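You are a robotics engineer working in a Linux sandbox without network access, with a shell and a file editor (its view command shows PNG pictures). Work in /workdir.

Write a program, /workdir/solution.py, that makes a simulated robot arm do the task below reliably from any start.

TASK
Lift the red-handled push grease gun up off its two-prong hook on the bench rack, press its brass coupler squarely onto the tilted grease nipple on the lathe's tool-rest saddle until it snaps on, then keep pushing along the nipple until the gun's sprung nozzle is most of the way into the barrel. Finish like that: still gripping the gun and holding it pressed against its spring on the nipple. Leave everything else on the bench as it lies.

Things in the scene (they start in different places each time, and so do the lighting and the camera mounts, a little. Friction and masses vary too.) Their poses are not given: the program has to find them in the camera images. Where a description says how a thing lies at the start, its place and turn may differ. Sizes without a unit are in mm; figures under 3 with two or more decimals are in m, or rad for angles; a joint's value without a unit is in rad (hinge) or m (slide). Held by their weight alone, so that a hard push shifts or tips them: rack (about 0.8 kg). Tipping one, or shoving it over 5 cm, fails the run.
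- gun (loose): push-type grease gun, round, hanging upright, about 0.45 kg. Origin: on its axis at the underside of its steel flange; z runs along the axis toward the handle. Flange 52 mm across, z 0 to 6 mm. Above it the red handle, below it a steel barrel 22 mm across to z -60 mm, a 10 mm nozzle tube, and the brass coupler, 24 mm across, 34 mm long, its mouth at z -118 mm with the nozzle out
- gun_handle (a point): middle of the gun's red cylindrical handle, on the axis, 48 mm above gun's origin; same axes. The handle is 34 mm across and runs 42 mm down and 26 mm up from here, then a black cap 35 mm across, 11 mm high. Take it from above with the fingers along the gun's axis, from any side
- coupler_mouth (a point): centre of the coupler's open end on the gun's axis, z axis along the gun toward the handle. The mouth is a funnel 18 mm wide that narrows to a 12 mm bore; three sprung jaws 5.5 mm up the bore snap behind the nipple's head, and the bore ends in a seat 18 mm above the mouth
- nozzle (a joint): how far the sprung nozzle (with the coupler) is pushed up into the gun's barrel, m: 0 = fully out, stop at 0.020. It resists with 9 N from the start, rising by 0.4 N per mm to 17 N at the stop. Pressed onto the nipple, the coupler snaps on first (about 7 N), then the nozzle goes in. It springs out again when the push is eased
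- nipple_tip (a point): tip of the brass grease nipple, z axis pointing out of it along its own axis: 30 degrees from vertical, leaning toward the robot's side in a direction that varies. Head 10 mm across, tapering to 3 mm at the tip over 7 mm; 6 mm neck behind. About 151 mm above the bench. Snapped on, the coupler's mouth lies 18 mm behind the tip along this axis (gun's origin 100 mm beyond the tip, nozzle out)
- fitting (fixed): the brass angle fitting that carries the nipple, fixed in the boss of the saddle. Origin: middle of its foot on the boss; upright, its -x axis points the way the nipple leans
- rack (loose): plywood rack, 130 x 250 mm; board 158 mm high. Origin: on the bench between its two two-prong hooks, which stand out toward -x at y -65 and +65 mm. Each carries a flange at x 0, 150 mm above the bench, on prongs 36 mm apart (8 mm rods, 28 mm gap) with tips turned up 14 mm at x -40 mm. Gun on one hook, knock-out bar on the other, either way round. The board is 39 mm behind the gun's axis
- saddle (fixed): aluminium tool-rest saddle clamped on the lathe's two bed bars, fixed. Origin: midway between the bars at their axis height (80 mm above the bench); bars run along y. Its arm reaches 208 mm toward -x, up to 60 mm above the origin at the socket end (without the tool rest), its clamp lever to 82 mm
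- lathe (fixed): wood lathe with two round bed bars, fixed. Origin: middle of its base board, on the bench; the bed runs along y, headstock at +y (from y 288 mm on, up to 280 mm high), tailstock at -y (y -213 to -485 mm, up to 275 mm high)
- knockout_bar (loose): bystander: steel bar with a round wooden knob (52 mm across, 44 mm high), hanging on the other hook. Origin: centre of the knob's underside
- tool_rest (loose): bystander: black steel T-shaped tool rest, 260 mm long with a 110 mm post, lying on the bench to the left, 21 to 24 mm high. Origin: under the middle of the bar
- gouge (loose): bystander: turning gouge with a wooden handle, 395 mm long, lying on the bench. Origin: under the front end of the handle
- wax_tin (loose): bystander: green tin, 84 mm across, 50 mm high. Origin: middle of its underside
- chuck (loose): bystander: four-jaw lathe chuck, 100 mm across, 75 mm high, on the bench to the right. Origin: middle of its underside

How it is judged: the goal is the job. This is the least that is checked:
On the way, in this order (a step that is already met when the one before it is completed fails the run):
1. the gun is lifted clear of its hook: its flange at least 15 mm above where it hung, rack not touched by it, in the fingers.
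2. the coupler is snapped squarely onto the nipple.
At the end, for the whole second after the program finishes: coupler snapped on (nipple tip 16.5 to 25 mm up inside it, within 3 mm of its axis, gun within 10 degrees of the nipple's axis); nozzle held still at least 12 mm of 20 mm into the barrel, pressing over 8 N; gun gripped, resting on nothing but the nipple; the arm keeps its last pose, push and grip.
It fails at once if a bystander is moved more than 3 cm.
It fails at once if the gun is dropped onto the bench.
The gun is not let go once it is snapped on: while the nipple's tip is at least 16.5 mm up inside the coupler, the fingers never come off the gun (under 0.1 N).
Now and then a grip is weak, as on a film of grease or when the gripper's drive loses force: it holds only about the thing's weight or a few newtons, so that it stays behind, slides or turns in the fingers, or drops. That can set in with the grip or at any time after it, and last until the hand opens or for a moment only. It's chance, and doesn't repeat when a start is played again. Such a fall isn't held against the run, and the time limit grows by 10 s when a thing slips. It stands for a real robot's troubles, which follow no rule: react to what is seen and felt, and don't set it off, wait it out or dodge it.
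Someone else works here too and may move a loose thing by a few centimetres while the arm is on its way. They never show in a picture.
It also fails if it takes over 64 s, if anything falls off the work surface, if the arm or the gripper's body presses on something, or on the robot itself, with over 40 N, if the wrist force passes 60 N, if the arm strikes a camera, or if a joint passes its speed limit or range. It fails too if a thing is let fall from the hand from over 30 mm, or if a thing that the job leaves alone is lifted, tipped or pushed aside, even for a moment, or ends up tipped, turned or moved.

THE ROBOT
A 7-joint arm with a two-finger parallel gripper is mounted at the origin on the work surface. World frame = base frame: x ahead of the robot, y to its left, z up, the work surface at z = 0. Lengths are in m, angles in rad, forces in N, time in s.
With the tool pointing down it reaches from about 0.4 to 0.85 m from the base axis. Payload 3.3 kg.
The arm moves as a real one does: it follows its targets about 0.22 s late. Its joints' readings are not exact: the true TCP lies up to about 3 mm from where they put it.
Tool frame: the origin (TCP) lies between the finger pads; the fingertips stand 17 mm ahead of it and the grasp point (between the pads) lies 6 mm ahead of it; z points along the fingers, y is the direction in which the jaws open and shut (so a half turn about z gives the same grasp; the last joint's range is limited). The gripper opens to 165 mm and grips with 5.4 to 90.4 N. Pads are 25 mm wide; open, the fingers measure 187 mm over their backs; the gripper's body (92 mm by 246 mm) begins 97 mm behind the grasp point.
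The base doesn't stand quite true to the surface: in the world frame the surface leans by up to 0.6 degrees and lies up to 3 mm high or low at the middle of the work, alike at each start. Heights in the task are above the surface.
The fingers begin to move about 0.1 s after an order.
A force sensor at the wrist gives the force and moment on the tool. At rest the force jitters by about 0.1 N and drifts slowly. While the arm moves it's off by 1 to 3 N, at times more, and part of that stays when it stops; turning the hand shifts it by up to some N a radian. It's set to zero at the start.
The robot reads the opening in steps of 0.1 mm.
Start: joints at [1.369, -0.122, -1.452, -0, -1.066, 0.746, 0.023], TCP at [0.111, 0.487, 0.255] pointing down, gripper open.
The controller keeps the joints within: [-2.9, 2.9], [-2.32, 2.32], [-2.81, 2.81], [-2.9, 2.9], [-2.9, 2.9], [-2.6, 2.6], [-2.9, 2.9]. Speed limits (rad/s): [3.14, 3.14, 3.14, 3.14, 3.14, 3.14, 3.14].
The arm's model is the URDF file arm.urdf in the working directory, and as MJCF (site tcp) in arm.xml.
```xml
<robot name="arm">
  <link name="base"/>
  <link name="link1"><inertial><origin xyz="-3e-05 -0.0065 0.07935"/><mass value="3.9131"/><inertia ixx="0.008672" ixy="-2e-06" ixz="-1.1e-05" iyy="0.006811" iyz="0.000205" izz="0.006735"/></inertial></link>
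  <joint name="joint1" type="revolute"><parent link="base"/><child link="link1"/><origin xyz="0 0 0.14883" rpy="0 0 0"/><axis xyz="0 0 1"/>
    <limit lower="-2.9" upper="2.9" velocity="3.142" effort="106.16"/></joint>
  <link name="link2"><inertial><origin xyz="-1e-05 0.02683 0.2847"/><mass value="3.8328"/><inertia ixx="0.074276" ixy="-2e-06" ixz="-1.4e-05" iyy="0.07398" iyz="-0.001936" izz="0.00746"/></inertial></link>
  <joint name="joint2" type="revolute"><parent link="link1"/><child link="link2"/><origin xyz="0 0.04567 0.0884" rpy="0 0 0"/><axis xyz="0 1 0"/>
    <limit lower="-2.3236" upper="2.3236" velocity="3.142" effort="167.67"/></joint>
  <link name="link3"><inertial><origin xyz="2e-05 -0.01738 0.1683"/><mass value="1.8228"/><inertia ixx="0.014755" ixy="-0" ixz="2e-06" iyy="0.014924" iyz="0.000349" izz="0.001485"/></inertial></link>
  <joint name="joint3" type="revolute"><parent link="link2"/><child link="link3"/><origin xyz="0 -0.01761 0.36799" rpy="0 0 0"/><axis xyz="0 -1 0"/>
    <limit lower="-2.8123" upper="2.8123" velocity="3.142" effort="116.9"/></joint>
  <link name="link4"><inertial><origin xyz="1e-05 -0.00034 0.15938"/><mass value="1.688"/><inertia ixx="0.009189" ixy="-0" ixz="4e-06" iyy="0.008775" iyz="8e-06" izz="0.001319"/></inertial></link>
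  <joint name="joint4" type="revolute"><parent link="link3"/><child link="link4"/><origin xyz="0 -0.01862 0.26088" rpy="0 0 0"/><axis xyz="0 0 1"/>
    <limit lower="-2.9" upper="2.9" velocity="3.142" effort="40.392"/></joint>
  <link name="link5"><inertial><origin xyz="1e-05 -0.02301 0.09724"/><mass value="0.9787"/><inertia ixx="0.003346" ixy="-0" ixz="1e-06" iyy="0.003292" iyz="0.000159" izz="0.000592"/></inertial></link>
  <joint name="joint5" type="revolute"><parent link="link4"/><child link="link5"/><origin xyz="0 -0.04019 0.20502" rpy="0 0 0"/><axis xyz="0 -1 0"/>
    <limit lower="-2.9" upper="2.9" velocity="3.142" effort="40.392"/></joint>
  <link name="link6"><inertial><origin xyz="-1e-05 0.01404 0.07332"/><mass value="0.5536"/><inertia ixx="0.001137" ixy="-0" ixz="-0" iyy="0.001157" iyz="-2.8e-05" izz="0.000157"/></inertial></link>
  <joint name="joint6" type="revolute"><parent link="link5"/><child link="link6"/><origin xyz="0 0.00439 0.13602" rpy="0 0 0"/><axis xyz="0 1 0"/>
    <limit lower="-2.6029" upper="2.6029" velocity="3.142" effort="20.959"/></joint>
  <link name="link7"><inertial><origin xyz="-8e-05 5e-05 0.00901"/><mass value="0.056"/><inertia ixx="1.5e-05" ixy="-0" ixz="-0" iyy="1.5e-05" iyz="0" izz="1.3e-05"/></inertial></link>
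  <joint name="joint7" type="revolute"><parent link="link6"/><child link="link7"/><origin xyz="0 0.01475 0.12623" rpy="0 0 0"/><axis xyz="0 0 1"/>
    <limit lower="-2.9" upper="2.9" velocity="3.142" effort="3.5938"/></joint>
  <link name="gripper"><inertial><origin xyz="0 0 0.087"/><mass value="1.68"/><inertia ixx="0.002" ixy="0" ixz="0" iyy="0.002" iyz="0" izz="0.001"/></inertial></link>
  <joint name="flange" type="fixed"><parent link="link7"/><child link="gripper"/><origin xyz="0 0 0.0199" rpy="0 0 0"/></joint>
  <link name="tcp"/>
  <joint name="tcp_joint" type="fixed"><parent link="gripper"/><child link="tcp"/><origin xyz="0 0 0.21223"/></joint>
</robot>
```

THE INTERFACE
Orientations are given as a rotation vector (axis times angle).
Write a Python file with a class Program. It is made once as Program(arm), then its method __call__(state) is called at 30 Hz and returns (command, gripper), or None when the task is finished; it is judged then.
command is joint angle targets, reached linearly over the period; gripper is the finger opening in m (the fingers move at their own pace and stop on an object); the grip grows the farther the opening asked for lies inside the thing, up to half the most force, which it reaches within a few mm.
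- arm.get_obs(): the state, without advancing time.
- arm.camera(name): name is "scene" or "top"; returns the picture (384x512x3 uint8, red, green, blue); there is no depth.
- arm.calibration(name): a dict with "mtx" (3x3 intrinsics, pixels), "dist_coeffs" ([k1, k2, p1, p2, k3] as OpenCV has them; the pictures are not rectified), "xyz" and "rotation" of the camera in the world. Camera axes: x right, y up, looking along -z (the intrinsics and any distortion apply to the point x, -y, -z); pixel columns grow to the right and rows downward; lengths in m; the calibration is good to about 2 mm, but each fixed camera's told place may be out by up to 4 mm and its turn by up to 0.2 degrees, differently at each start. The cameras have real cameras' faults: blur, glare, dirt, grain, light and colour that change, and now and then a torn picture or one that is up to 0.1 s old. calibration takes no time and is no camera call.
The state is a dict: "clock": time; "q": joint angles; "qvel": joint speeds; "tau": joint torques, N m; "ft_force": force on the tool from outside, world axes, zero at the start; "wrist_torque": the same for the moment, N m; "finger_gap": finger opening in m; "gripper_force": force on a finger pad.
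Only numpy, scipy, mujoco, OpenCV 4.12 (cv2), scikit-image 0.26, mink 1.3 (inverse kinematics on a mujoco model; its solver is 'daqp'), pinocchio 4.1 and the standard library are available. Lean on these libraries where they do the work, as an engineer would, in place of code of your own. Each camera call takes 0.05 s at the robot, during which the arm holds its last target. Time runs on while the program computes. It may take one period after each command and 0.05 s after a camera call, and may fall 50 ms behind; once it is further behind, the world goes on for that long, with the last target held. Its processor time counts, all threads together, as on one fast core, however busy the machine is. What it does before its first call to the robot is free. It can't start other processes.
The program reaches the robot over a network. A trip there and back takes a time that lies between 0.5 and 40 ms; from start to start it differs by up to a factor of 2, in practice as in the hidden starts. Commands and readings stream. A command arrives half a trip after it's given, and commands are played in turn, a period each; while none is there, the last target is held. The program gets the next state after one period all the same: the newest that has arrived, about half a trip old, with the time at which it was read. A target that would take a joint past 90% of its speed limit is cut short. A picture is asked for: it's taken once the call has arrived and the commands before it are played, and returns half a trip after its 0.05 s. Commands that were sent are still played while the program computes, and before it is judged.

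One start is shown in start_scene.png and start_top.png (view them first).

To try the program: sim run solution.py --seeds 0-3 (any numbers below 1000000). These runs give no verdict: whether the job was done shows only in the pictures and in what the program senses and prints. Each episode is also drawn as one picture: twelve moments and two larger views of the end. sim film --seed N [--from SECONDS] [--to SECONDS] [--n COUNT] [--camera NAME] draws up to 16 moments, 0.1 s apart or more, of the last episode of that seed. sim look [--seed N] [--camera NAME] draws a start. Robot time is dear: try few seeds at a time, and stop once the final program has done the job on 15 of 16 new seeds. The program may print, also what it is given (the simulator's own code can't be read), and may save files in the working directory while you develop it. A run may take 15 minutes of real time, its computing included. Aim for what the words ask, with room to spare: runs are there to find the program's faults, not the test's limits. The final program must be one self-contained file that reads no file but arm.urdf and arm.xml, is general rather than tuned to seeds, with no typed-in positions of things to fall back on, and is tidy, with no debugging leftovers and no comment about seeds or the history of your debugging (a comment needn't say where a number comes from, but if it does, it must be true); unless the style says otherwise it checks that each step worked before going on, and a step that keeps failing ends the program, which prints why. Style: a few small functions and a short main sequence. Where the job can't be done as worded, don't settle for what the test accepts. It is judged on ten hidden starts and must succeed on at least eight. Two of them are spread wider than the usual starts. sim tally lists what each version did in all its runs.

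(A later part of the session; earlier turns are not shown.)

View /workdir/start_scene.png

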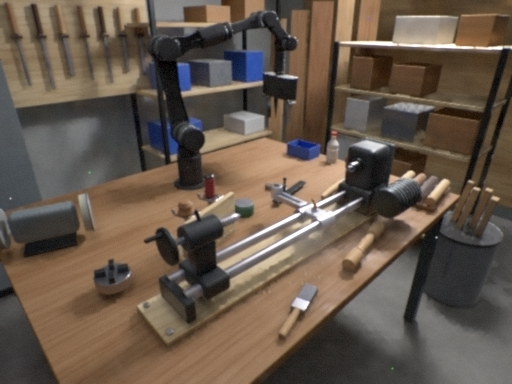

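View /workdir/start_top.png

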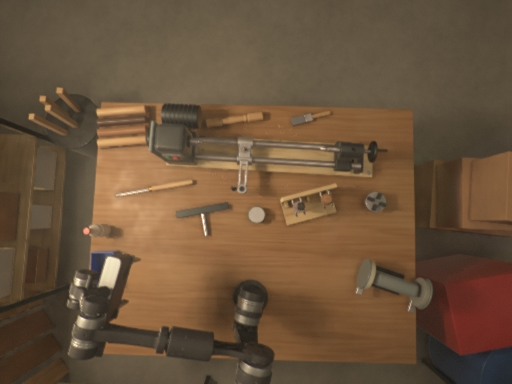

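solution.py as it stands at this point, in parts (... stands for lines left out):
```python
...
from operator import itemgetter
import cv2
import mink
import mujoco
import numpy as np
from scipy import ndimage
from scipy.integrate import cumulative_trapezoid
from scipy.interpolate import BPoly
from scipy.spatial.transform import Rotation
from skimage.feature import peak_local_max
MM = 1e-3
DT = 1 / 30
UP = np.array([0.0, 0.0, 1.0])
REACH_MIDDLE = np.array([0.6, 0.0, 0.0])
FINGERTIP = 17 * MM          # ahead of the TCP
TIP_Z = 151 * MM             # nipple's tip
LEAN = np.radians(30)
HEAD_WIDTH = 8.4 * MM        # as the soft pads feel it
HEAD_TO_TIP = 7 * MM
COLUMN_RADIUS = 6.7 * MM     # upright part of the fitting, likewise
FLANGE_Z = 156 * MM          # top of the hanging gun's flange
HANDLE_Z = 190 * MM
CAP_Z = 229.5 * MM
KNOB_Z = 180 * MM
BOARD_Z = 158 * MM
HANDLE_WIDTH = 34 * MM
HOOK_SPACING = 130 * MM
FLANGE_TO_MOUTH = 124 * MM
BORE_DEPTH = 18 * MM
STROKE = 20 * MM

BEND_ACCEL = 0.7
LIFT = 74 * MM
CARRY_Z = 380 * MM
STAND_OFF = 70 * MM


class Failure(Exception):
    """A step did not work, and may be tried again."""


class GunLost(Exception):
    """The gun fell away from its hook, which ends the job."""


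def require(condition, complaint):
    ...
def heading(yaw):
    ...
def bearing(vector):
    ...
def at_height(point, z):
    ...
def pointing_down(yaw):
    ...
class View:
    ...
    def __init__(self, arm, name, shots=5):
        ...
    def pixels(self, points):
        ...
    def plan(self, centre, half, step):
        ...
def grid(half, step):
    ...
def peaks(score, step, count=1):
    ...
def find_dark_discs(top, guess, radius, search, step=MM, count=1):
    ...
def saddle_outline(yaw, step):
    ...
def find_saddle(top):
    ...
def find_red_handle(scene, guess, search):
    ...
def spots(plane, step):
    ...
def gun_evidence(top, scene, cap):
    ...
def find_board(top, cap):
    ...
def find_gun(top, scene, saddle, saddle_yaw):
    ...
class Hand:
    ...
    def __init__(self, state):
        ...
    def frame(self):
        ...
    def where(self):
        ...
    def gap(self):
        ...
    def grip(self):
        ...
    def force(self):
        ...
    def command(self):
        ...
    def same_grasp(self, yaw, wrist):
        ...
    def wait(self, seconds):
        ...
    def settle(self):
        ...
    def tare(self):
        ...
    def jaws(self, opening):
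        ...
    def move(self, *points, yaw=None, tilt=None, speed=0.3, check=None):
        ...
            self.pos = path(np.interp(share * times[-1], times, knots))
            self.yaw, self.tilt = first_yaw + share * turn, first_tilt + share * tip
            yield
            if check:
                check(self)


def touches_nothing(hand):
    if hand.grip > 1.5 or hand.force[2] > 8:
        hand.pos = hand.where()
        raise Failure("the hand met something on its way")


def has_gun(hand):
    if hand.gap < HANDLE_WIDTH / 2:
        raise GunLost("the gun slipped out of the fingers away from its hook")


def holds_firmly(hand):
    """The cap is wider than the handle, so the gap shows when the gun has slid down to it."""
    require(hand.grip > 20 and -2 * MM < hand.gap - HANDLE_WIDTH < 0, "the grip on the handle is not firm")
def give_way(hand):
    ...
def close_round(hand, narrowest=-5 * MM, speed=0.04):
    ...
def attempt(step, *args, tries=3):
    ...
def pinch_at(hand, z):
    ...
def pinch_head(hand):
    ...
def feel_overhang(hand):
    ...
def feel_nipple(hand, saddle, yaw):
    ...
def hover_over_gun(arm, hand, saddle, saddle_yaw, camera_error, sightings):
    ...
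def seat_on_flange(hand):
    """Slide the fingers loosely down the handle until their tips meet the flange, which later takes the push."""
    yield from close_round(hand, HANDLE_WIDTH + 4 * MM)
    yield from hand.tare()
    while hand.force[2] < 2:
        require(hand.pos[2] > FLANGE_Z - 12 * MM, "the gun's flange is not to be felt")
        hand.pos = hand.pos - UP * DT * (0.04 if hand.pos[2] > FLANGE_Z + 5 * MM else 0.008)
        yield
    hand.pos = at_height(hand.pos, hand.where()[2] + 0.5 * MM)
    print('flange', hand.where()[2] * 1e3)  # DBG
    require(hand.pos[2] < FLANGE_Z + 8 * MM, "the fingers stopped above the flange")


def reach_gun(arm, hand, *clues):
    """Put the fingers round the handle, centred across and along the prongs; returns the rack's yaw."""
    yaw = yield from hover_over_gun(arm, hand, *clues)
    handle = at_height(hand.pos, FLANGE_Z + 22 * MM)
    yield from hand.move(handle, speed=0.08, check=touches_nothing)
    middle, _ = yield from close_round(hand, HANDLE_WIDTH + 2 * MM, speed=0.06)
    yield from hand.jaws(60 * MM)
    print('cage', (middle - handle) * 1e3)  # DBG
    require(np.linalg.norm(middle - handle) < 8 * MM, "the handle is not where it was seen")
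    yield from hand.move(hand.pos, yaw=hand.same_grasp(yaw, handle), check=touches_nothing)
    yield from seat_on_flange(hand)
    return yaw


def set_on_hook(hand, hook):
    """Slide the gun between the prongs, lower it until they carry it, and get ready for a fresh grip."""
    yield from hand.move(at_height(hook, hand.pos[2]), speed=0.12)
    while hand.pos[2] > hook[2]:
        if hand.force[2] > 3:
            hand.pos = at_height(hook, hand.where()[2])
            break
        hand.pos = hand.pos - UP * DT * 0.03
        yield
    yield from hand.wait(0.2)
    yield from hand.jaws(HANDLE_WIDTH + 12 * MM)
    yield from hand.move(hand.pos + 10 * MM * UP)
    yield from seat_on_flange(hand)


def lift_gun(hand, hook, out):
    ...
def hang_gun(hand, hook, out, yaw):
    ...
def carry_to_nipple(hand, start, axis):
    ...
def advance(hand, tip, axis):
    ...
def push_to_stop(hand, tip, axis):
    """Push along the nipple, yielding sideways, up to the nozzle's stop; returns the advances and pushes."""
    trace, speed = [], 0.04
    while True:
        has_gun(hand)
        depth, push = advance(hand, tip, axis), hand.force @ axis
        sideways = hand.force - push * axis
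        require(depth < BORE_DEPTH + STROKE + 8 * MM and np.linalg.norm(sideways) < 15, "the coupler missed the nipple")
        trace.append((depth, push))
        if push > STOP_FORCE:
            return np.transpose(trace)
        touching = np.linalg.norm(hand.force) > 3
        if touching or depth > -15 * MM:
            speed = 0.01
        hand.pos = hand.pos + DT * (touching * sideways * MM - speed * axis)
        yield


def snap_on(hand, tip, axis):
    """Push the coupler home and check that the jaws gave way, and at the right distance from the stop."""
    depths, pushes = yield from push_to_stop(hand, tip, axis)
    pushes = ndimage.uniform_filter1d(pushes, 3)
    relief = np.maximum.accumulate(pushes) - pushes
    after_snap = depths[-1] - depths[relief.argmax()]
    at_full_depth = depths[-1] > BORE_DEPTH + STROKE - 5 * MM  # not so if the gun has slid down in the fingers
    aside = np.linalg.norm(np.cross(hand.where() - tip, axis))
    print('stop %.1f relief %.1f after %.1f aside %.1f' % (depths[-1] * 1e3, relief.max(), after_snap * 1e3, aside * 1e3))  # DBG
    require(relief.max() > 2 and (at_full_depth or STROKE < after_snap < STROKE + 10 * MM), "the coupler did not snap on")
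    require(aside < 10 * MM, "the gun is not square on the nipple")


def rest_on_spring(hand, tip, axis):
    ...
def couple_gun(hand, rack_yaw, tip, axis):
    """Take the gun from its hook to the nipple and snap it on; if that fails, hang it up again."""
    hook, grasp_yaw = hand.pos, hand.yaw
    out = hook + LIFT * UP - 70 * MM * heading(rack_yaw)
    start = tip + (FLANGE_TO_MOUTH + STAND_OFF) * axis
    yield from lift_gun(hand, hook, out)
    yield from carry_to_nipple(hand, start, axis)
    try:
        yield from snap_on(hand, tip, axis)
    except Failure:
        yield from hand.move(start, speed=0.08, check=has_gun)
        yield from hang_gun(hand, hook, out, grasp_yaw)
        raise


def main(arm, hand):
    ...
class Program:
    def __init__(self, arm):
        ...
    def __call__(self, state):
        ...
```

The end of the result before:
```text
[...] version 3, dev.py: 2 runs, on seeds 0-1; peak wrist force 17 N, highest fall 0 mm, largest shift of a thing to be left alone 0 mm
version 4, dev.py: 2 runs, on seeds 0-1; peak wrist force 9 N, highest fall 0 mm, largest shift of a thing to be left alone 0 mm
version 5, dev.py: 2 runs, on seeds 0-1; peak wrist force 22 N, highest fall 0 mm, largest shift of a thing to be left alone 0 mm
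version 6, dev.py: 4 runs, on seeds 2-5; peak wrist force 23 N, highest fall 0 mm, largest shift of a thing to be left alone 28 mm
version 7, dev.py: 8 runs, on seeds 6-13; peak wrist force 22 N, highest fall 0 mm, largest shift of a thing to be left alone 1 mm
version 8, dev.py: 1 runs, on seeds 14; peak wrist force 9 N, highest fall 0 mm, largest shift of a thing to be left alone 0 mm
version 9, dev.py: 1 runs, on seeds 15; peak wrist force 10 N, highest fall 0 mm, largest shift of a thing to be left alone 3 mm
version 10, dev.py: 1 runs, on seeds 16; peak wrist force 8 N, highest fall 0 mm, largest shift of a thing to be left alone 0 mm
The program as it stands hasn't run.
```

```bash
cd /workdir; python - <<'E'
s=open('solution.py').read()
a=s.index('BEND_ACCEL = '); b=s.index('\n\nclass Failure')
s=s[:a]+'''BEND_ACCEL = 0.7             # m/s^2, sets the pace round corners
LIFT = 74 * MM               # brings the gun's thin tube between the prongs
CARRY_Z = 380 * MM
STAND_OFF = 70 * MM          # leaves room for the gun to have slid down in the fingers
STOP_FORCE = 21              # N, more than the nozzle's spring can give
'''+s[b:]
s=s.replace("handle) < 8 * MM","handle) < 5 * MM").replace("FLANGE_Z + 8 * MM","FLANGE_Z + 5.5 * MM")
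open('solution.py','w').write(s)
E
cat > names.py <<'E'
import dis,builtins,solution
def walk(c):
    for i in dis.get_instructions(c):
        if i.opname in('LOAD_GLOBAL',): yield i.argval
    for k in c.co_consts:
        if hasattr(k,'co_code'): yield from walk(k)
u=set(walk(compile(open('solution.py').read(),'s','exec')))
bad=[n for n in u if not hasattr(solution,n) and not hasattr(builtins,n)]
print('undefined',bad,'unused',[n for n in vars(solution) if n not in u and n[0]!='_']); assert not bad
E
cat > inj.sh <<'E'
(cat solution.py logtail.py; echo "MODE='$1'"; cat inject.py) > dev.py; sim run dev.py --seeds $2 | tee last.txt | grep -v pinch; awk '/^seed [0-9]+:/{s=$2+0} /^ +log /{system("mv data/L"$2".pkl data/l"s".pkl; mv data/V"$2".pkl data/v"s".pkl")}' last.txt; ! grep -q Traceback last.txt
E
python names.py && bash inj.sh slid 16 && bash inj.sh miss 14 && bash inj.sh move 15; sim tally | tail -4
```

```text
undefined [] unused ['Program']
seed 16: ran (36.79 s, 0.62 s of it while the program computed)
  peaks (forces smoothed over 0.04 s; joint_speed as a share of its limit): {'wrist_N': 20.15, 'joint_speed': 0.57}
  printed:
    lean 9.078341446318946 15.735942759675495 [  2.27   2.25 -95.  ]
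    gun [ 396.27 -368.75  229.5 ] 13.0 0.18374082 0.17978309 [-2.  2.  0.]
    cage [ 0.01  0.04 -0.04]
    flange 156.70545148511223
    weight 5.698465125418207 45.100062577339486 0.033376
    stop 10.1 relief 3.3 after 22.7 aside 0.2
    Done: holding the nozzle 17.9 mm in with 16.8 N
    log 3684424
seed 16 drawn, picture: /workdir/pics/film_29_16.png
1 run
seed 14: ran (63.94 s, 0.6 s of it while the program computed)
  peaks (forces smoothed over 0.04 s; joint_speed as a share of its limit): {'wrist_N': 20.48, 'joint_speed': 0.56}
  printed:
    lean 8.739863167382277 -39.369398519734524 [  5.42  -4.7  -95.  ]
    gun [ 528.42 -385.7   229.5 ] 18.0 0.33557123 0.3399787 [2. 0. 0.]
    cage [-0.4   0.53 -0.22]
    flange 157.56545297709934
    weight 5.843766695923128 45.23102420646994 0.033264
    flange 157.62771181594937
    Trying again: the coupler missed the nipple
    weight 5.399474512839774 45.373323885167665 0.033264
    stop 37.4 relief 5.6 after 22.3 aside 0.9
    Done: holding the nozzle 17.9 mm in with 17.0 N
    log 3875386
seed 14 drawn, picture: /workdir/pics/film_30_14.png
1 run
seed 15: ran (55.48 s, 1.02 s of it while the program computed)
  peaks (forces smoothed over 0.04 s; joint_speed as a share of its limit): {'wrist_N': 20.64, 'joint_speed': 0.56}
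  printed:
    lean 8.790745019676185 30.415576694714677 [  2.91  -6.33 -95.  ]
    gun [ 354.5  -217.91  229.5 ] -7.0 0.27911827 0.29830945 [12. -8.  0.]
    cage [-1.21 -6.93  0.2 ]
    Trying again: the handle is not where it was seen
    gun [ 365.91 -231.33  229.5 ] -6.000000000000001 0.2827595 0.2927879 [ 4. -2.  0.]
    cage [ 0.52  1.42 -0.01]
    flange 155.6685809067993
    weight 5.422685859312512 45.36823810889427 0.033264
    flange 155.64051303169688
    Trying again: injected
    weight 5.296825152579345 45.221151725406514 0.033264
    stop 38.0 relief 7.4 after 23.9 aside 2.7
    Done: holding the nozzle 17.5 mm in with 16.8 N
    log 3623726
seed 15 drawn, picture: /workdir/pics/film_31_15.png
1 run
version 11, dev.py: 1 runs, on seeds 16; peak wrist force 20 N, highest fall 0 mm, largest shift of a thing to be left alone 0 mm
version 12, dev.py: 1 runs, on seeds 14; peak wrist force 20 N, highest fall 0 mm, largest shift of a thing to be left alone 0 mm
version 13, dev.py: 1 runs, on seeds 15; peak wrist force 21 N, highest fall 0 mm, largest shift of a thing to be left alone 0 mm
The program as it stands hasn't run.
```

```bash
cd /workdir; python - <<'E'
s=open('solution.py').read()
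s=''.join(l for l in s.splitlines(True) if '# DBG' not in l)
s=s.replace('''    aside = np.linalg.norm(np.cross(hand.where() - tip, axis))
''','').replace('''    require(aside < 10 * MM, "the gun is not square on the nipple")
''','')
s=s.replace('''        require(depth < BORE_DEPTH + STROKE + 8 * MM and np.linalg.norm(sideways) < 15, "the coupler missed the nipple")
''','''        aside = np.linalg.norm(np.cross(hand.where() - tip, axis))
        require(depth < BORE_DEPTH + STROKE + 8 * MM and aside < 9 * MM and np.linalg.norm(sideways) < 15,
                "the coupler is not going squarely onto the nipple")
''')
s=s.replace("hand.move(start, speed=0.08, check","hand.move(start, speed=0.11, check").replace("UP * DT * 0.03\n","UP * DT * 0.035\n")
s=s.replace('''def has_gun(hand):
''','''def has_gun(hand):
    """The fingers shut when the gun falls out of them."""
''').replace('''def touches_nothing(hand):
''','''def touches_nothing(hand):
    """Stop the empty hand where it is if it meets anything."""
''')
open('solution.py','w').write(s)
E
python names.py; cat solution.py; sim run solution.py --seeds 200-203 | grep -v drawn
```

```text
undefined [] unused ['Program']
"""Take the grease gun off its hook, snap it onto the lathe's nipple and hold it pressed.

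The cameras place the saddle and the gun to a few millimetres. The nipple is too small
for them, so its place and lean are measured by pinching it with the empty fingers.
Steps are generators that yield once per control period.
"""
from operator import itemgetter

import cv2
import mink
import mujoco
import numpy as np
from scipy import ndimage
from scipy.integrate import cumulative_trapezoid
from scipy.interpolate import BPoly
from scipy.spatial.transform import Rotation
from skimage.feature import peak_local_max

MM = 1e-3
DT = 1 / 30
UP = np.array([0.0, 0.0, 1.0])
REACH_MIDDLE = np.array([0.6, 0.0, 0.0])
FINGERTIP = 17 * MM          # ahead of the TCP

TIP_Z = 151 * MM             # nipple's tip
LEAN = np.radians(30)
HEAD_WIDTH = 8.4 * MM        # as the soft pads feel it
HEAD_TO_TIP = 7 * MM
COLUMN_RADIUS = 6.7 * MM     # upright part of the fitting, likewise

FLANGE_Z = 156 * MM          # top of the hanging gun's flange
HANDLE_Z = 190 * MM
CAP_Z = 229.5 * MM
KNOB_Z = 180 * MM
BOARD_Z = 158 * MM
HANDLE_WIDTH = 34 * MM
HOOK_SPACING = 130 * MM
FLANGE_TO_MOUTH = 124 * MM
BORE_DEPTH = 18 * MM
STROKE = 20 * MM

BEND_ACCEL = 0.7             # m/s^2, sets the pace round corners
LIFT = 74 * MM               # brings the gun's thin tube between the prongs
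CARRY_Z = 380 * MM
STAND_OFF = 70 * MM          # leaves room for the gun to have slid down in the fingers
STOP_FORCE = 21              # N, more than the nozzle's spring can give


class Failure(Exception):
    """A step did not work, and may be tried again."""


class GunLost(Exception):
    """The gun fell away from its hook, which ends the job."""


def require(condition, complaint):
    if not condition:
        raise Failure(complaint)


def heading(yaw):
    return np.array([np.cos(yaw), np.sin(yaw), 0.0])


def bearing(vector):
    return np.arctan2(vector[1], vector[0])


def at_height(point, z):
    return np.array([point[0], point[1], z])


def pointing_down(yaw):
    """Tool orientation with the fingers down and the jaws moving along heading(yaw)."""
    return Rotation.from_matrix(np.column_stack([np.cross(UP, heading(yaw)), heading(yaw), -UP]))


# ---------------------------------------------------------------- seeing

class View:
    """A fixed camera's denoised picture, as log colours, with its geometry."""

    def __init__(self, arm, name, shots=5):
        cal = arm.calibration(name)
        self.lens = np.array(cal["mtx"]), np.array(cal["dist_coeffs"])
        self.eye = np.array(cal["xyz"])
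        self.axes = Rotation.from_rotvec(cal["rotation"]).as_matrix() * [1, -1, -1]
        picture = np.median([arm.camera(name) for _ in range(shots)], axis=0)
        self.image = np.log(picture.astype(np.float32) + 8)

    def pixels(self, points):
        local = (np.reshape(points, (-1, 3)) - self.eye) @ self.axes
        return cv2.projectPoints(local, np.zeros(3), np.zeros(3), *self.lens)[0].reshape(-1, 2)

    def plan(self, centre, half, step):
        """Red, green and blue on the level square round centre; rows run along x, columns along y."""
        n = round(half / step)
        corner = centre - [n * step, n * step, 0]
        to_ray = self.axes.T @ np.column_stack([[0, step, 0], [step, 0, 0], corner - self.eye])
        maps = cv2.initUndistortRectifyMap(*self.lens, np.linalg.inv(to_ray), np.eye(3),
                                           (2 * n + 1, 2 * n + 1), cv2.CV_32FC1)
        return cv2.split(cv2.remap(self.image, *maps, cv2.INTER_CUBIC, borderMode=cv2.BORDER_REPLICATE))


def grid(half, step):
    n = round(half / step)
    return np.mgrid[-n:n + 1, -n:n + 1] * step


def peaks(score, step, count=1):
    """The highest peaks of a score on a level grid, as (offset from its middle, height)."""
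    cells = peak_local_max(score, min_distance=3, num_peaks=count, threshold_rel=0.25, exclude_border=False)
    if count == 1 or not len(cells):
        cells = [np.unravel_index(score.argmax(), score.shape)]
    return [(np.append(cell - np.array(score.shape) // 2, 0) * step, score[tuple(cell)]) for cell in cells]


def find_dark_discs(top, guess, radius, search, step=MM, count=1):
    """Centres and scores (up to 1) of level discs round which the picture brightens outward."""
    red, _, _ = top.plan(guess, search + radius + 4 * MM, step)
    slope = np.dstack(np.gradient(ndimage.gaussian_filter(red, MM / step)))
    slope /= np.linalg.norm(slope, axis=2, keepdims=True) + 0.03 * step / MM
    x, y = grid(radius + 4 * MM, step)
    r = np.hypot(x, y) + 1e-9
    ring = np.exp(-0.5 * ((r - radius) / (1.5 * MM)) ** 2)
    rim = np.dstack([x, y]) * (ring / ring.sum() / r)[..., None]
    score = cv2.matchTemplate(slope, rim.astype(np.float32), cv2.TM_CCORR)
    return [(guess + offset, height) for offset, height in peaks(score, step, count)]


def saddle_outline(yaw, step):
    """The metal of the saddle and bed bars from above, and the window in which to compare it."""
    gx, gy = grid(220 * MM, step) / MM
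    x, y = gx * np.cos(yaw) + gy * np.sin(yaw), abs(gy * np.cos(yaw) - gx * np.sin(yaw))
    bars = abs(abs(x) - 40) < np.where(y < 35, 22, 13)
    bridge = (abs(x) < 40) & (y < 28)
    arm = (x > -186) & (x < 0) & (y > 7) & (y < 20)
    socket = np.hypot(x + 186, y) < 22
    window = ((abs(x) < 80) & (y < 110)) | ((x > -218) & (x < 0) & (y < 45))
    return (bars | bridge | arm | socket).astype(np.float32), window.astype(np.float32)


def find_saddle(top):
    """The saddle's origin and yaw, from its grey outline on the wood: coarse, then fine."""
    origin, yaw = at_height(REACH_MIDDLE, 95 * MM), 0.0
    for search, step, turns in (0.32, 5 * MM, np.arange(-21, 22, 3)), (8 * MM, 2 * MM, np.arange(-2, 3)):
        red, _, blue = top.plan(origin, 220 * MM + search, step)
        grey = blue - red - ndimage.uniform_filter(blue - red, round(0.16 / step) | 1)
        matches = []
        for turned in yaw + np.radians(turns):
            metal, window = saddle_outline(turned, step)
            score = cv2.matchTemplate(grey, metal, cv2.TM_CCOEFF_NORMED, mask=window)
            (offset, fit), = peaks(np.nan_to_num(score, posinf=0), step)
            matches.append((fit, origin + offset, turned))
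        fit, origin, yaw = max(matches, key=itemgetter(0))
    require(fit > 0.4, "the saddle is not to be seen")
    return origin, yaw


def find_red_handle(scene, guess, search):
    """The place near guess where a hanging gun's handle stands out reddest, and its contrast."""
    guess = at_height(guess, HANDLE_Z)
    x, y = grid(search, 2 * MM)
    pixels = scene.pixels(guess + np.dstack([x, y, 0 * x]))
    middle = pixels.mean(axis=0)
    red, green, blue = (cv2.getRectSubPix(plane, (121, 121), tuple(middle)) for plane in cv2.split(scene.image))
    scale = scene.lens[0][0, 0] / np.linalg.norm(guess - scene.eye)
    redness = red - green - 0.8 * np.maximum(green - blue, -0.05)
    core = ndimage.gaussian_filter(redness, (18 * MM * scale, 9 * MM * scale))
    contrast = core - ndimage.gaussian_filter(core, 20 * MM * scale)
    score = ndimage.map_coordinates(contrast, (pixels - middle + 60).T[::-1])
    (offset, height), = peaks(score.reshape(x.shape), 2 * MM)
    return guess + offset, height


def spots(plane, step):
    """How far each knob-sized spot of a plan exceeds its surroundings."""
    core = cv2.GaussianBlur(plane, (0, 0), 12 * MM / step)
    return core - cv2.GaussianBlur(core, (0, 0), 22 * MM / step)


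def gun_evidence(top, scene, cap):
    """How much cap looks like the gun's: no wood and a red handle below it, the orange knob beside it."""
    half, step = HOOK_SPACING + 60 * MM, 3 * MM
    red, green, blue = top.plan(at_height(cap, KNOB_Z), half, step)
    distance = np.hypot(*grid(half, step))
    orange = spots(red - green, step)[abs(distance - HOOK_SPACING) < 6 * MM].max()
    unlike_wood = spots(blue - green, step)[distance < 8 * MM].mean()
    _, redness = find_red_handle(scene, cap, 12 * MM)
    return 3 * min(orange, 0.05) + 2 * min(unlike_wood, 0.08) + 3 * min(redness, 0.25)


def find_board(top, cap):
    """The rack's yaw, from the bright top edge of its board behind cap, and a score up to 1."""
    half, step = 0.22, 2 * MM
    _, green, _ = top.plan(at_height(cap, BOARD_Z), half, step)
    yaws = np.radians(np.arange(-75, 76))
    yaw, x, y = np.meshgrid(yaws, np.arange(22, 74, 2) * MM, np.arange(-180, 181, 10) * MM, indexing="ij")
    cells = np.array([x * np.cos(yaw) - y * np.sin(yaw), x * np.sin(yaw) + y * np.cos(yaw)])
    lines = ndimage.map_coordinates(green, (cells + half) / step, order=1)
    before, edge, behind = lines[:, :-12], lines[:, 6:-6], lines[:, 12:]
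    ridge = 0.4 * np.tanh((edge - before) / 0.15) + 0.6 * np.tanh((edge - behind) / 0.25)
    score = np.maximum(ridge[..., :24].mean(axis=2), ridge[..., -24:].mean(axis=2)).max(axis=1)  # either hook
    return yaws[score.argmax()], score.max()


def find_gun(top, scene, saddle, saddle_yaw):
    """The hanging gun's black cap, between the robot and the lathe, and the rack's yaw."""
    discs = find_dark_discs(top, at_height(REACH_MIDDLE, CAP_Z), 17.5 * MM, 0.66, 3 * MM, count=400)
    caps = [(rim + gun_evidence(top, scene, cap), cap) for cap, rim in discs
            if cap[0] > 0.2 and (cap - saddle) @ heading(saddle_yaw) < -0.1]
    likeliest = sorted(caps, key=itemgetter(0))[-6:]
    score, cap = max(((score + 0.5 * find_board(top, cap)[1], cap) for score, cap in likeliest),
                     key=itemgetter(0), default=(0, None))
    require(score > 0.85, "the gun is not to be seen on its hook")
    (cap, _), = find_dark_discs(top, cap, 17.5 * MM, 4 * MM)
    return cap, find_board(top, cap)[0]


# ---------------------------------------------------------------- moving and feeling

class Hand:
    """The hand's senses and targets: pos of the point between the fingertips, opening,
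    yaw of the jaws' travel, and a tilt (rotation vector) away from pointing down."""

    def __init__(self, state):
        self.state = state
        model = mujoco.MjModel.from_xml_path("arm.xml")
        self.target = mink.Configuration(model, np.array(state["q"]))
        self.actual = mink.Configuration(model)
        self.reach = mink.FrameTask("tcp", "site", position_cost=1.0, orientation_cost=0.3)
        self.posture = mink.PostureTask(model, cost=1e-3, gain=0.02)
        self.posture.set_target(self.target.q)
        self.pos, self.yaw, self.tilt = self.where(), bearing(self.frame()[:3, 1]), np.zeros(3)
        self.opening = self.gap
        self.zero = np.zeros(3)

    def frame(self):
        self.actual.update(np.array(self.state["q"]))
        return self.actual.get_transform_frame_to_world("tcp", "site").as_matrix()

    def where(self):
        return self.frame()[:3] @ [0, 0, FINGERTIP, 1]

    @property
    def gap(self):
        return self.state["finger_gap"]

    @property
    def grip(self):
        return self.state["gripper_force"]

    @property
    def force(self):
        return self.state["ft_force"] - self.zero

    def command(self):
        rot = Rotation.from_rotvec(self.tilt) * pointing_down(self.yaw)
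        tcp = self.pos - rot.apply(FINGERTIP * UP)
        self.reach.set_target(mink.SE3.from_rotation_and_translation(mink.SO3.from_matrix(rot.as_matrix()), tcp))
        for _ in range(3):
            self.target.integrate_inplace(mink.solve_ik(self.target, [self.reach, self.posture], DT, "daqp"), DT)
        return self.target.q, max(self.opening, 0.0)

    def same_grasp(self, yaw, wrist):
        """Of yaw and its half turns, the nearest that keeps the last joint well within range with the wrist there."""
        yaws = yaw + np.pi * np.arange(-2, 3)
        yaws = yaws[abs(bearing(wrist) + np.pi / 2 - yaws) < 2.2]
        return yaws[abs(yaws - self.yaw).argmin()]

    def wait(self, seconds):
        """Hold the targets; returns the mean force meanwhile."""
        forces = []
        for _ in range(round(seconds / DT)):
            yield
            forces.append(self.force)
        return np.mean(forces, axis=0)

    def settle(self):
        """Let the arm catch up; returns the force at rest."""
        yield from self.wait(0.3)
        return (yield from self.wait(0.15))

    def tare(self):
        self.zero = self.zero + (yield from self.settle())

    def jaws(self, opening):
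        self.opening = opening
        yield from self.wait(0.25)

    def move(self, *points, yaw=None, tilt=None, speed=0.3, check=None):
        """Glide to the last point, curving toward the others, and call check(self) all the way."""
        path, knots = BPoly(np.array([self.pos, *points])[:, None], [0, 1]), np.linspace(0, 1, 100)
        stride = np.linalg.norm(path(knots, 1), axis=1) + 1e-9
        bend = np.linalg.norm(np.cross(path(knots, 1), path(knots, 2)), axis=1) / stride
        times = cumulative_trapezoid(np.maximum(stride / speed, np.sqrt(bend / BEND_ACCEL)), knots, initial=0)
        first_yaw, first_tilt = self.yaw, self.tilt
        turn = 0 if yaw is None else yaw - first_yaw
        tip = 0 if tilt is None else tilt - first_tilt
        seconds = 0.25 + max(times[-1], abs(turn) / 1.5, np.linalg.norm(tip) / 0.4,
                             abs(turn + bearing(self.pos) - bearing(points[-1])) / 1.4)
        for phase in np.linspace(0, np.pi, round(seconds / DT) + 1)[1:]:
            share = (1 - np.cos(phase)) / 2
            self.pos = path(np.interp(share * times[-1], times, knots))
            self.yaw, self.tilt = first_yaw + share * turn, first_tilt + share * tip
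            yield
            if check:
                check(self)


def touches_nothing(hand):
    """Stop the empty hand where it is if it meets anything."""
    if hand.grip > 1.5 or hand.force[2] > 8:
        hand.pos = hand.where()
        raise Failure("the hand met something on its way")


def has_gun(hand):
    """The fingers shut when the gun falls out of them."""
    if hand.gap < HANDLE_WIDTH / 2:
        raise GunLost("the gun slipped out of the fingers away from its hook")


def holds_firmly(hand):
    """The cap is wider than the handle, so the gap shows when the gun has slid down to it."""
    require(hand.grip > 20 and -2 * MM < hand.gap - HANDLE_WIDTH < 0, "the grip on the handle is not firm")


def give_way(hand):
    """Let whatever touches a pad push the hand along the jaws' travel."""
    if hand.grip > 0.2:
        travel = heading(hand.yaw)
        hand.pos = hand.pos + travel * ((hand.where() - hand.pos) @ travel)


def close_round(hand, narrowest=-5 * MM, speed=0.04):
    """Close slowly round a thing, letting it centre the hand; returns the hand's place and the gap."""
    while hand.grip < 8 and hand.opening > narrowest:
        hand.opening = max(hand.opening - speed * DT, narrowest)
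        give_way(hand)
        yield
    for _ in range(9):
        if hand.grip > 8:
            hand.opening = max(hand.opening, hand.gap - 1 * MM)
        give_way(hand)
        yield
    return hand.where(), hand.gap


def attempt(step, *args, tries=3):
    """Run a step until it works."""
    for remaining in reversed(range(tries)):
        try:
            return (yield from step(*args))
        except Failure as failure:
            if not remaining:
                raise
            print(f"Trying again: {failure}")


# ---------------------------------------------------------------- the nipple

def pinch_at(hand, z):
    yield from hand.move(at_height(hand.pos, z), speed=0.12, check=touches_nothing)
    middle, width = yield from close_round(hand)
    yield from hand.jaws(42 * MM)
    return middle, width


def pinch_head(hand):
    """The middle of the nipple's head along the jaws' travel; the width tells whether the depth was right."""
    z = TIP_Z - 10.5 * MM
    for _ in range(4):
        head, width = yield from pinch_at(hand, z)
        if abs(width - HEAD_WIDTH) < 1 * MM:
            return head
        z += np.sign(width - HEAD_WIDTH) * 3.5 * MM
    raise Failure("the nipple's head is not to be felt")


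def feel_overhang(hand):
    """Along the jaws' travel, the coordinates of the nipple's head and of the fitting's column."""
    travel = heading(hand.yaw)
    middle, width = yield from pinch_at(hand, TIP_Z - 29 * MM)
    require(11 * MM < width < 24 * MM, "the fitting is not to be felt")
    middle, head = middle @ travel, (yield from pinch_head(hand)) @ travel
    # The deep pinch spans head and column, and the pad farther from the head lies on the column.
    return head, middle + np.sign(middle - head) * max(width / 2 - COLUMN_RADIUS, 0)


def feel_nipple(hand, saddle, yaw):
    """The nipple's tip and axis and the fitting's foot, from pinches across and along the saddle."""
    above = at_height(saddle - 4 * MM * heading(yaw), TIP_Z + 20 * MM)
    hand.opening = 52 * MM
    yield from hand.move(at_height(hand.pos, 0.32), at_height(above - 0.2 * heading(yaw), 0.32), above,
                         yaw=yaw + np.pi / 2, speed=0.45)
    yield from hand.tare()
    head, foot = np.zeros(3), np.zeros(3)
    for turned in yaw + np.pi / 2, yaw:
        yield from hand.move(hand.pos, yaw=turned)
        head_part, foot_part = yield from feel_overhang(hand)
        head += head_part * heading(turned)
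        foot += foot_part * heading(turned)
    require(6.5 * MM < np.linalg.norm(head - foot) < 12 * MM, "the nipple's lean is not to be felt")
    axis = np.sin(LEAN) * heading(bearing(head - foot)) + np.cos(LEAN) * UP
    return at_height(head + HEAD_TO_TIP * axis, TIP_Z), axis, foot


# ---------------------------------------------------------------- the rack

def hover_over_gun(arm, hand, saddle, saddle_yaw, camera_error, sightings):
    """Look with the arm out of the way, go above the gun and see that it is still there; returns the rack's yaw."""
    yield from hand.jaws(max(hand.gap, 60 * MM))
    risen = at_height(hand.pos, 0.3)
    yield from hand.move(risen, risen, risen, at_height(saddle + [-0.1, 0.06, 0], 0.3), yaw=np.pi / 2)
    scene = View(arm, "scene")
    cap, yaw = find_gun(View(arm, "top"), scene, saddle, saddle_yaw)
    before, _ = find_red_handle(scene, cap, 60 * MM)
    confirmed = any(np.linalg.norm(cap - earlier) < 4 * MM for earlier in sightings)
    sightings.append(cap)
    gun = cap + camera_error
    hand.opening = 100 * MM
    yield from hand.move(at_height(gun, 0.32), at_height(gun, CAP_Z + 25 * MM),
                         yaw=hand.same_grasp(yaw + np.pi / 2, gun), speed=0.4)
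    yield from hand.tare()
    now, contrast = find_red_handle(View(arm, "scene"), cap, 60 * MM)
    require(confirmed or contrast < 0.08 or np.linalg.norm(now - before) < 15 * MM, "the gun has been moved")
    return yaw


def seat_on_flange(hand):
    """Slide the fingers loosely down the handle until their tips meet the flange, which later takes the push."""
    yield from close_round(hand, HANDLE_WIDTH + 4 * MM)
    yield from hand.tare()
    while hand.force[2] < 2:
        require(hand.pos[2] > FLANGE_Z - 12 * MM, "the gun's flange is not to be felt")
        hand.pos = hand.pos - UP * DT * (0.04 if hand.pos[2] > FLANGE_Z + 5 * MM else 0.008)
        yield
    hand.pos = at_height(hand.pos, hand.where()[2] + 0.5 * MM)
    require(hand.pos[2] < FLANGE_Z + 5.5 * MM, "the fingers stopped above the flange")


def reach_gun(arm, hand, *clues):
    """Put the fingers round the handle, centred across and along the prongs; returns the rack's yaw."""
    yaw = yield from hover_over_gun(arm, hand, *clues)
    handle = at_height(hand.pos, FLANGE_Z + 22 * MM)
    yield from hand.move(handle, speed=0.08, check=touches_nothing)
    middle, _ = yield from close_round(hand, HANDLE_WIDTH + 2 * MM, speed=0.06)
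    yield from hand.jaws(60 * MM)
    require(np.linalg.norm(middle - handle) < 5 * MM, "the handle is not where it was seen")
    yield from hand.move(hand.pos, yaw=hand.same_grasp(yaw, handle), check=touches_nothing)
    yield from seat_on_flange(hand)
    return yaw


def set_on_hook(hand, hook):
    """Slide the gun between the prongs, lower it until they carry it, and get ready for a fresh grip."""
    yield from hand.move(at_height(hook, hand.pos[2]), speed=0.12)
    while hand.pos[2] > hook[2]:
        if hand.force[2] > 3:
            hand.pos = at_height(hook, hand.where()[2])
            break
        hand.pos = hand.pos - UP * DT * 0.035
        yield
    yield from hand.wait(0.2)
    yield from hand.jaws(HANDLE_WIDTH + 12 * MM)
    yield from hand.move(hand.pos + 10 * MM * UP)
    yield from seat_on_flange(hand)


def lift_gun(hand, hook, out):
    """Grip the gun, lift it until its thin tube is between the prongs, and draw it out of them."""
    yield from hand.jaws(HANDLE_WIDTH - 20 * MM)
    yield from hand.wait(0.1)
    try:
        yield from hand.move(at_height(hook, out[2]), speed=0.08, check=holds_firmly)
        weight = -(yield from hand.settle())[2]
        require(2.5 < weight < 8, "the hand does not carry the gun's weight")
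        yield from hand.move(out, speed=0.12, check=holds_firmly)
    except Failure:
        yield from set_on_hook(hand, hook)
        raise


def hang_gun(hand, hook, out, yaw):
    """Bring the gun back onto its hook, where it hangs straight again."""
    yield from hand.move(at_height(hand.pos, CARRY_Z), at_height(out, CARRY_Z), yaw=yaw, tilt=np.zeros(3), check=has_gun)
    yield from hand.move(out, speed=0.2, check=has_gun)
    yield from hand.tare()
    yield from set_on_hook(hand, hook)


# ---------------------------------------------------------------- greasing

def carry_to_nipple(hand, start, axis):
    """Line the gun up above the nipple, lying on the lower finger."""
    yaw = bearing(-axis)
    yield from hand.move(at_height(hand.pos, CARRY_Z - 50 * MM), speed=0.2, check=has_gun)
    yield from hand.move(at_height(hand.pos, CARRY_Z + 50 * MM), start + 60 * MM * axis, start, check=has_gun,
                         yaw=hand.same_grasp(yaw, start + 0.3 * axis), tilt=-LEAN * heading(yaw + np.pi / 2))
    yield from hand.tare()


def advance(hand, tip, axis):
    """How far the hand is past the place at which the coupler's mouth reaches the nipple's tip."""
    return FLANGE_TO_MOUTH - (hand.where() - tip) @ axis


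def push_to_stop(hand, tip, axis):
    """Push along the nipple, yielding sideways, up to the nozzle's stop; returns the advances and pushes."""
    trace, speed = [], 0.04
    while True:
        has_gun(hand)
        depth, push = advance(hand, tip, axis), hand.force @ axis
        sideways = hand.force - push * axis
        aside = np.linalg.norm(np.cross(hand.where() - tip, axis))
        require(depth < BORE_DEPTH + STROKE + 8 * MM and aside < 9 * MM and np.linalg.norm(sideways) < 15,
                "the coupler is not going squarely onto the nipple")
        trace.append((depth, push))
        if push > STOP_FORCE:
            return np.transpose(trace)
        touching = np.linalg.norm(hand.force) > 3
        if touching or depth > -15 * MM:
            speed = 0.01
        hand.pos = hand.pos + DT * (touching * sideways * MM - speed * axis)
        yield


def snap_on(hand, tip, axis):
    """Push the coupler home and check that the jaws gave way, and at the right distance from the stop."""
    depths, pushes = yield from push_to_stop(hand, tip, axis)
    pushes = ndimage.uniform_filter1d(pushes, 3)
    relief = np.maximum.accumulate(pushes) - pushes
    after_snap = depths[-1] - depths[relief.argmax()]
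    at_full_depth = depths[-1] > BORE_DEPTH + STROKE - 5 * MM  # not so if the gun has slid down in the fingers
    require(relief.max() > 2 and (at_full_depth or STROKE < after_snap < STROKE + 10 * MM), "the coupler did not snap on")


def rest_on_spring(hand, tip, axis):
    """Ease off the nozzle's stop onto its spring; returns the stroke and the push that are held."""
    depths, _ = yield from push_to_stop(hand, tip, axis)
    yield from hand.move(hand.pos + axis * ((hand.where() - hand.pos) @ axis + 2 * MM))
    yield from hand.wait(0.5)
    push = (yield from hand.settle()) @ axis
    stroke = STROKE - (depths[-1] - advance(hand, tip, axis))
    has_gun(hand)
    require(stroke > 15 * MM and push > 15, "the nozzle did not stay in")
    return stroke, push


def couple_gun(hand, rack_yaw, tip, axis):
    """Take the gun from its hook to the nipple and snap it on; if that fails, hang it up again."""
    hook, grasp_yaw = hand.pos, hand.yaw
    out = hook + LIFT * UP - 70 * MM * heading(rack_yaw)
    start = tip + (FLANGE_TO_MOUTH + STAND_OFF) * axis
    yield from lift_gun(hand, hook, out)
    yield from carry_to_nipple(hand, start, axis)
    try:
        yield from snap_on(hand, tip, axis)
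    except Failure:
        yield from hand.move(start, speed=0.11, check=has_gun)
        yield from hang_gun(hand, hook, out, grasp_yaw)
        raise


def main(arm, hand):
    saddle, saddle_yaw = find_saddle(View(arm, "top"))
    tip, axis, foot = yield from attempt(feel_nipple, hand, saddle, saddle_yaw)
    camera_error, sightings = at_height(foot - saddle, 0), []
    rack_yaw = yield from attempt(reach_gun, arm, hand, saddle, saddle_yaw, camera_error, sightings)
    yield from attempt(couple_gun, hand, rack_yaw, tip, axis, tries=4)
    stroke, push = yield from attempt(rest_on_spring, hand, tip, axis)
    print(f"Done: holding the nozzle {stroke / MM:.1f} mm in with {push:.1f} N")


class Program:
    def __init__(self, arm):
        self.hand = Hand(arm.get_obs())
        self.steps = main(arm, self.hand)

    def __call__(self, state):
        self.hand.state = state
        try:
            next(self.steps)
        except StopIteration:
            return None
        except (Failure, GunLost) as failure:
            print(f"Giving up: {failure}")
            return None
        return self.hand.command()
seed 200: ran (38.85 s, 0.52 s of it while the program computed)
  peaks (forces smoothed over 0.04 s; joint_speed as a share of its limit): {'wrist_N': 18.98, 'joint_speed': 0.56}
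  printed:
    Done: holding the nozzle 17.7 mm in with 16.9 N
seed 201: ran (38.51 s, 0.5 s of it while the program computed)
  peaks (forces smoothed over 0.04 s; joint_speed as a share of its limit): {'wrist_N': 22.58, 'joint_speed': 0.55}
  printed:
    Done: holding the nozzle 17.5 mm in with 16.8 N
seed 202: ran (51.93 s, 1.1 s of it while the program computed)
  peaks (forces smoothed over 0.04 s; joint_speed as a share of its limit): {'wrist_N': 20.11, 'joint_speed': 0.55}
  printed:
    Trying again: the fingers stopped above the flange
    Done: holding the nozzle 17.8 mm in with 16.8 N
seed 203: ran (39.02 s, 0.46 s of it while the program computed)
  peaks (forces smoothed over 0.04 s; joint_speed as a share of its limit): {'wrist_N': 23.03, 'joint_speed': 0.55}
  printed:
    Done: holding the nozzle 17.9 mm in with 16.9 N
4 run
```

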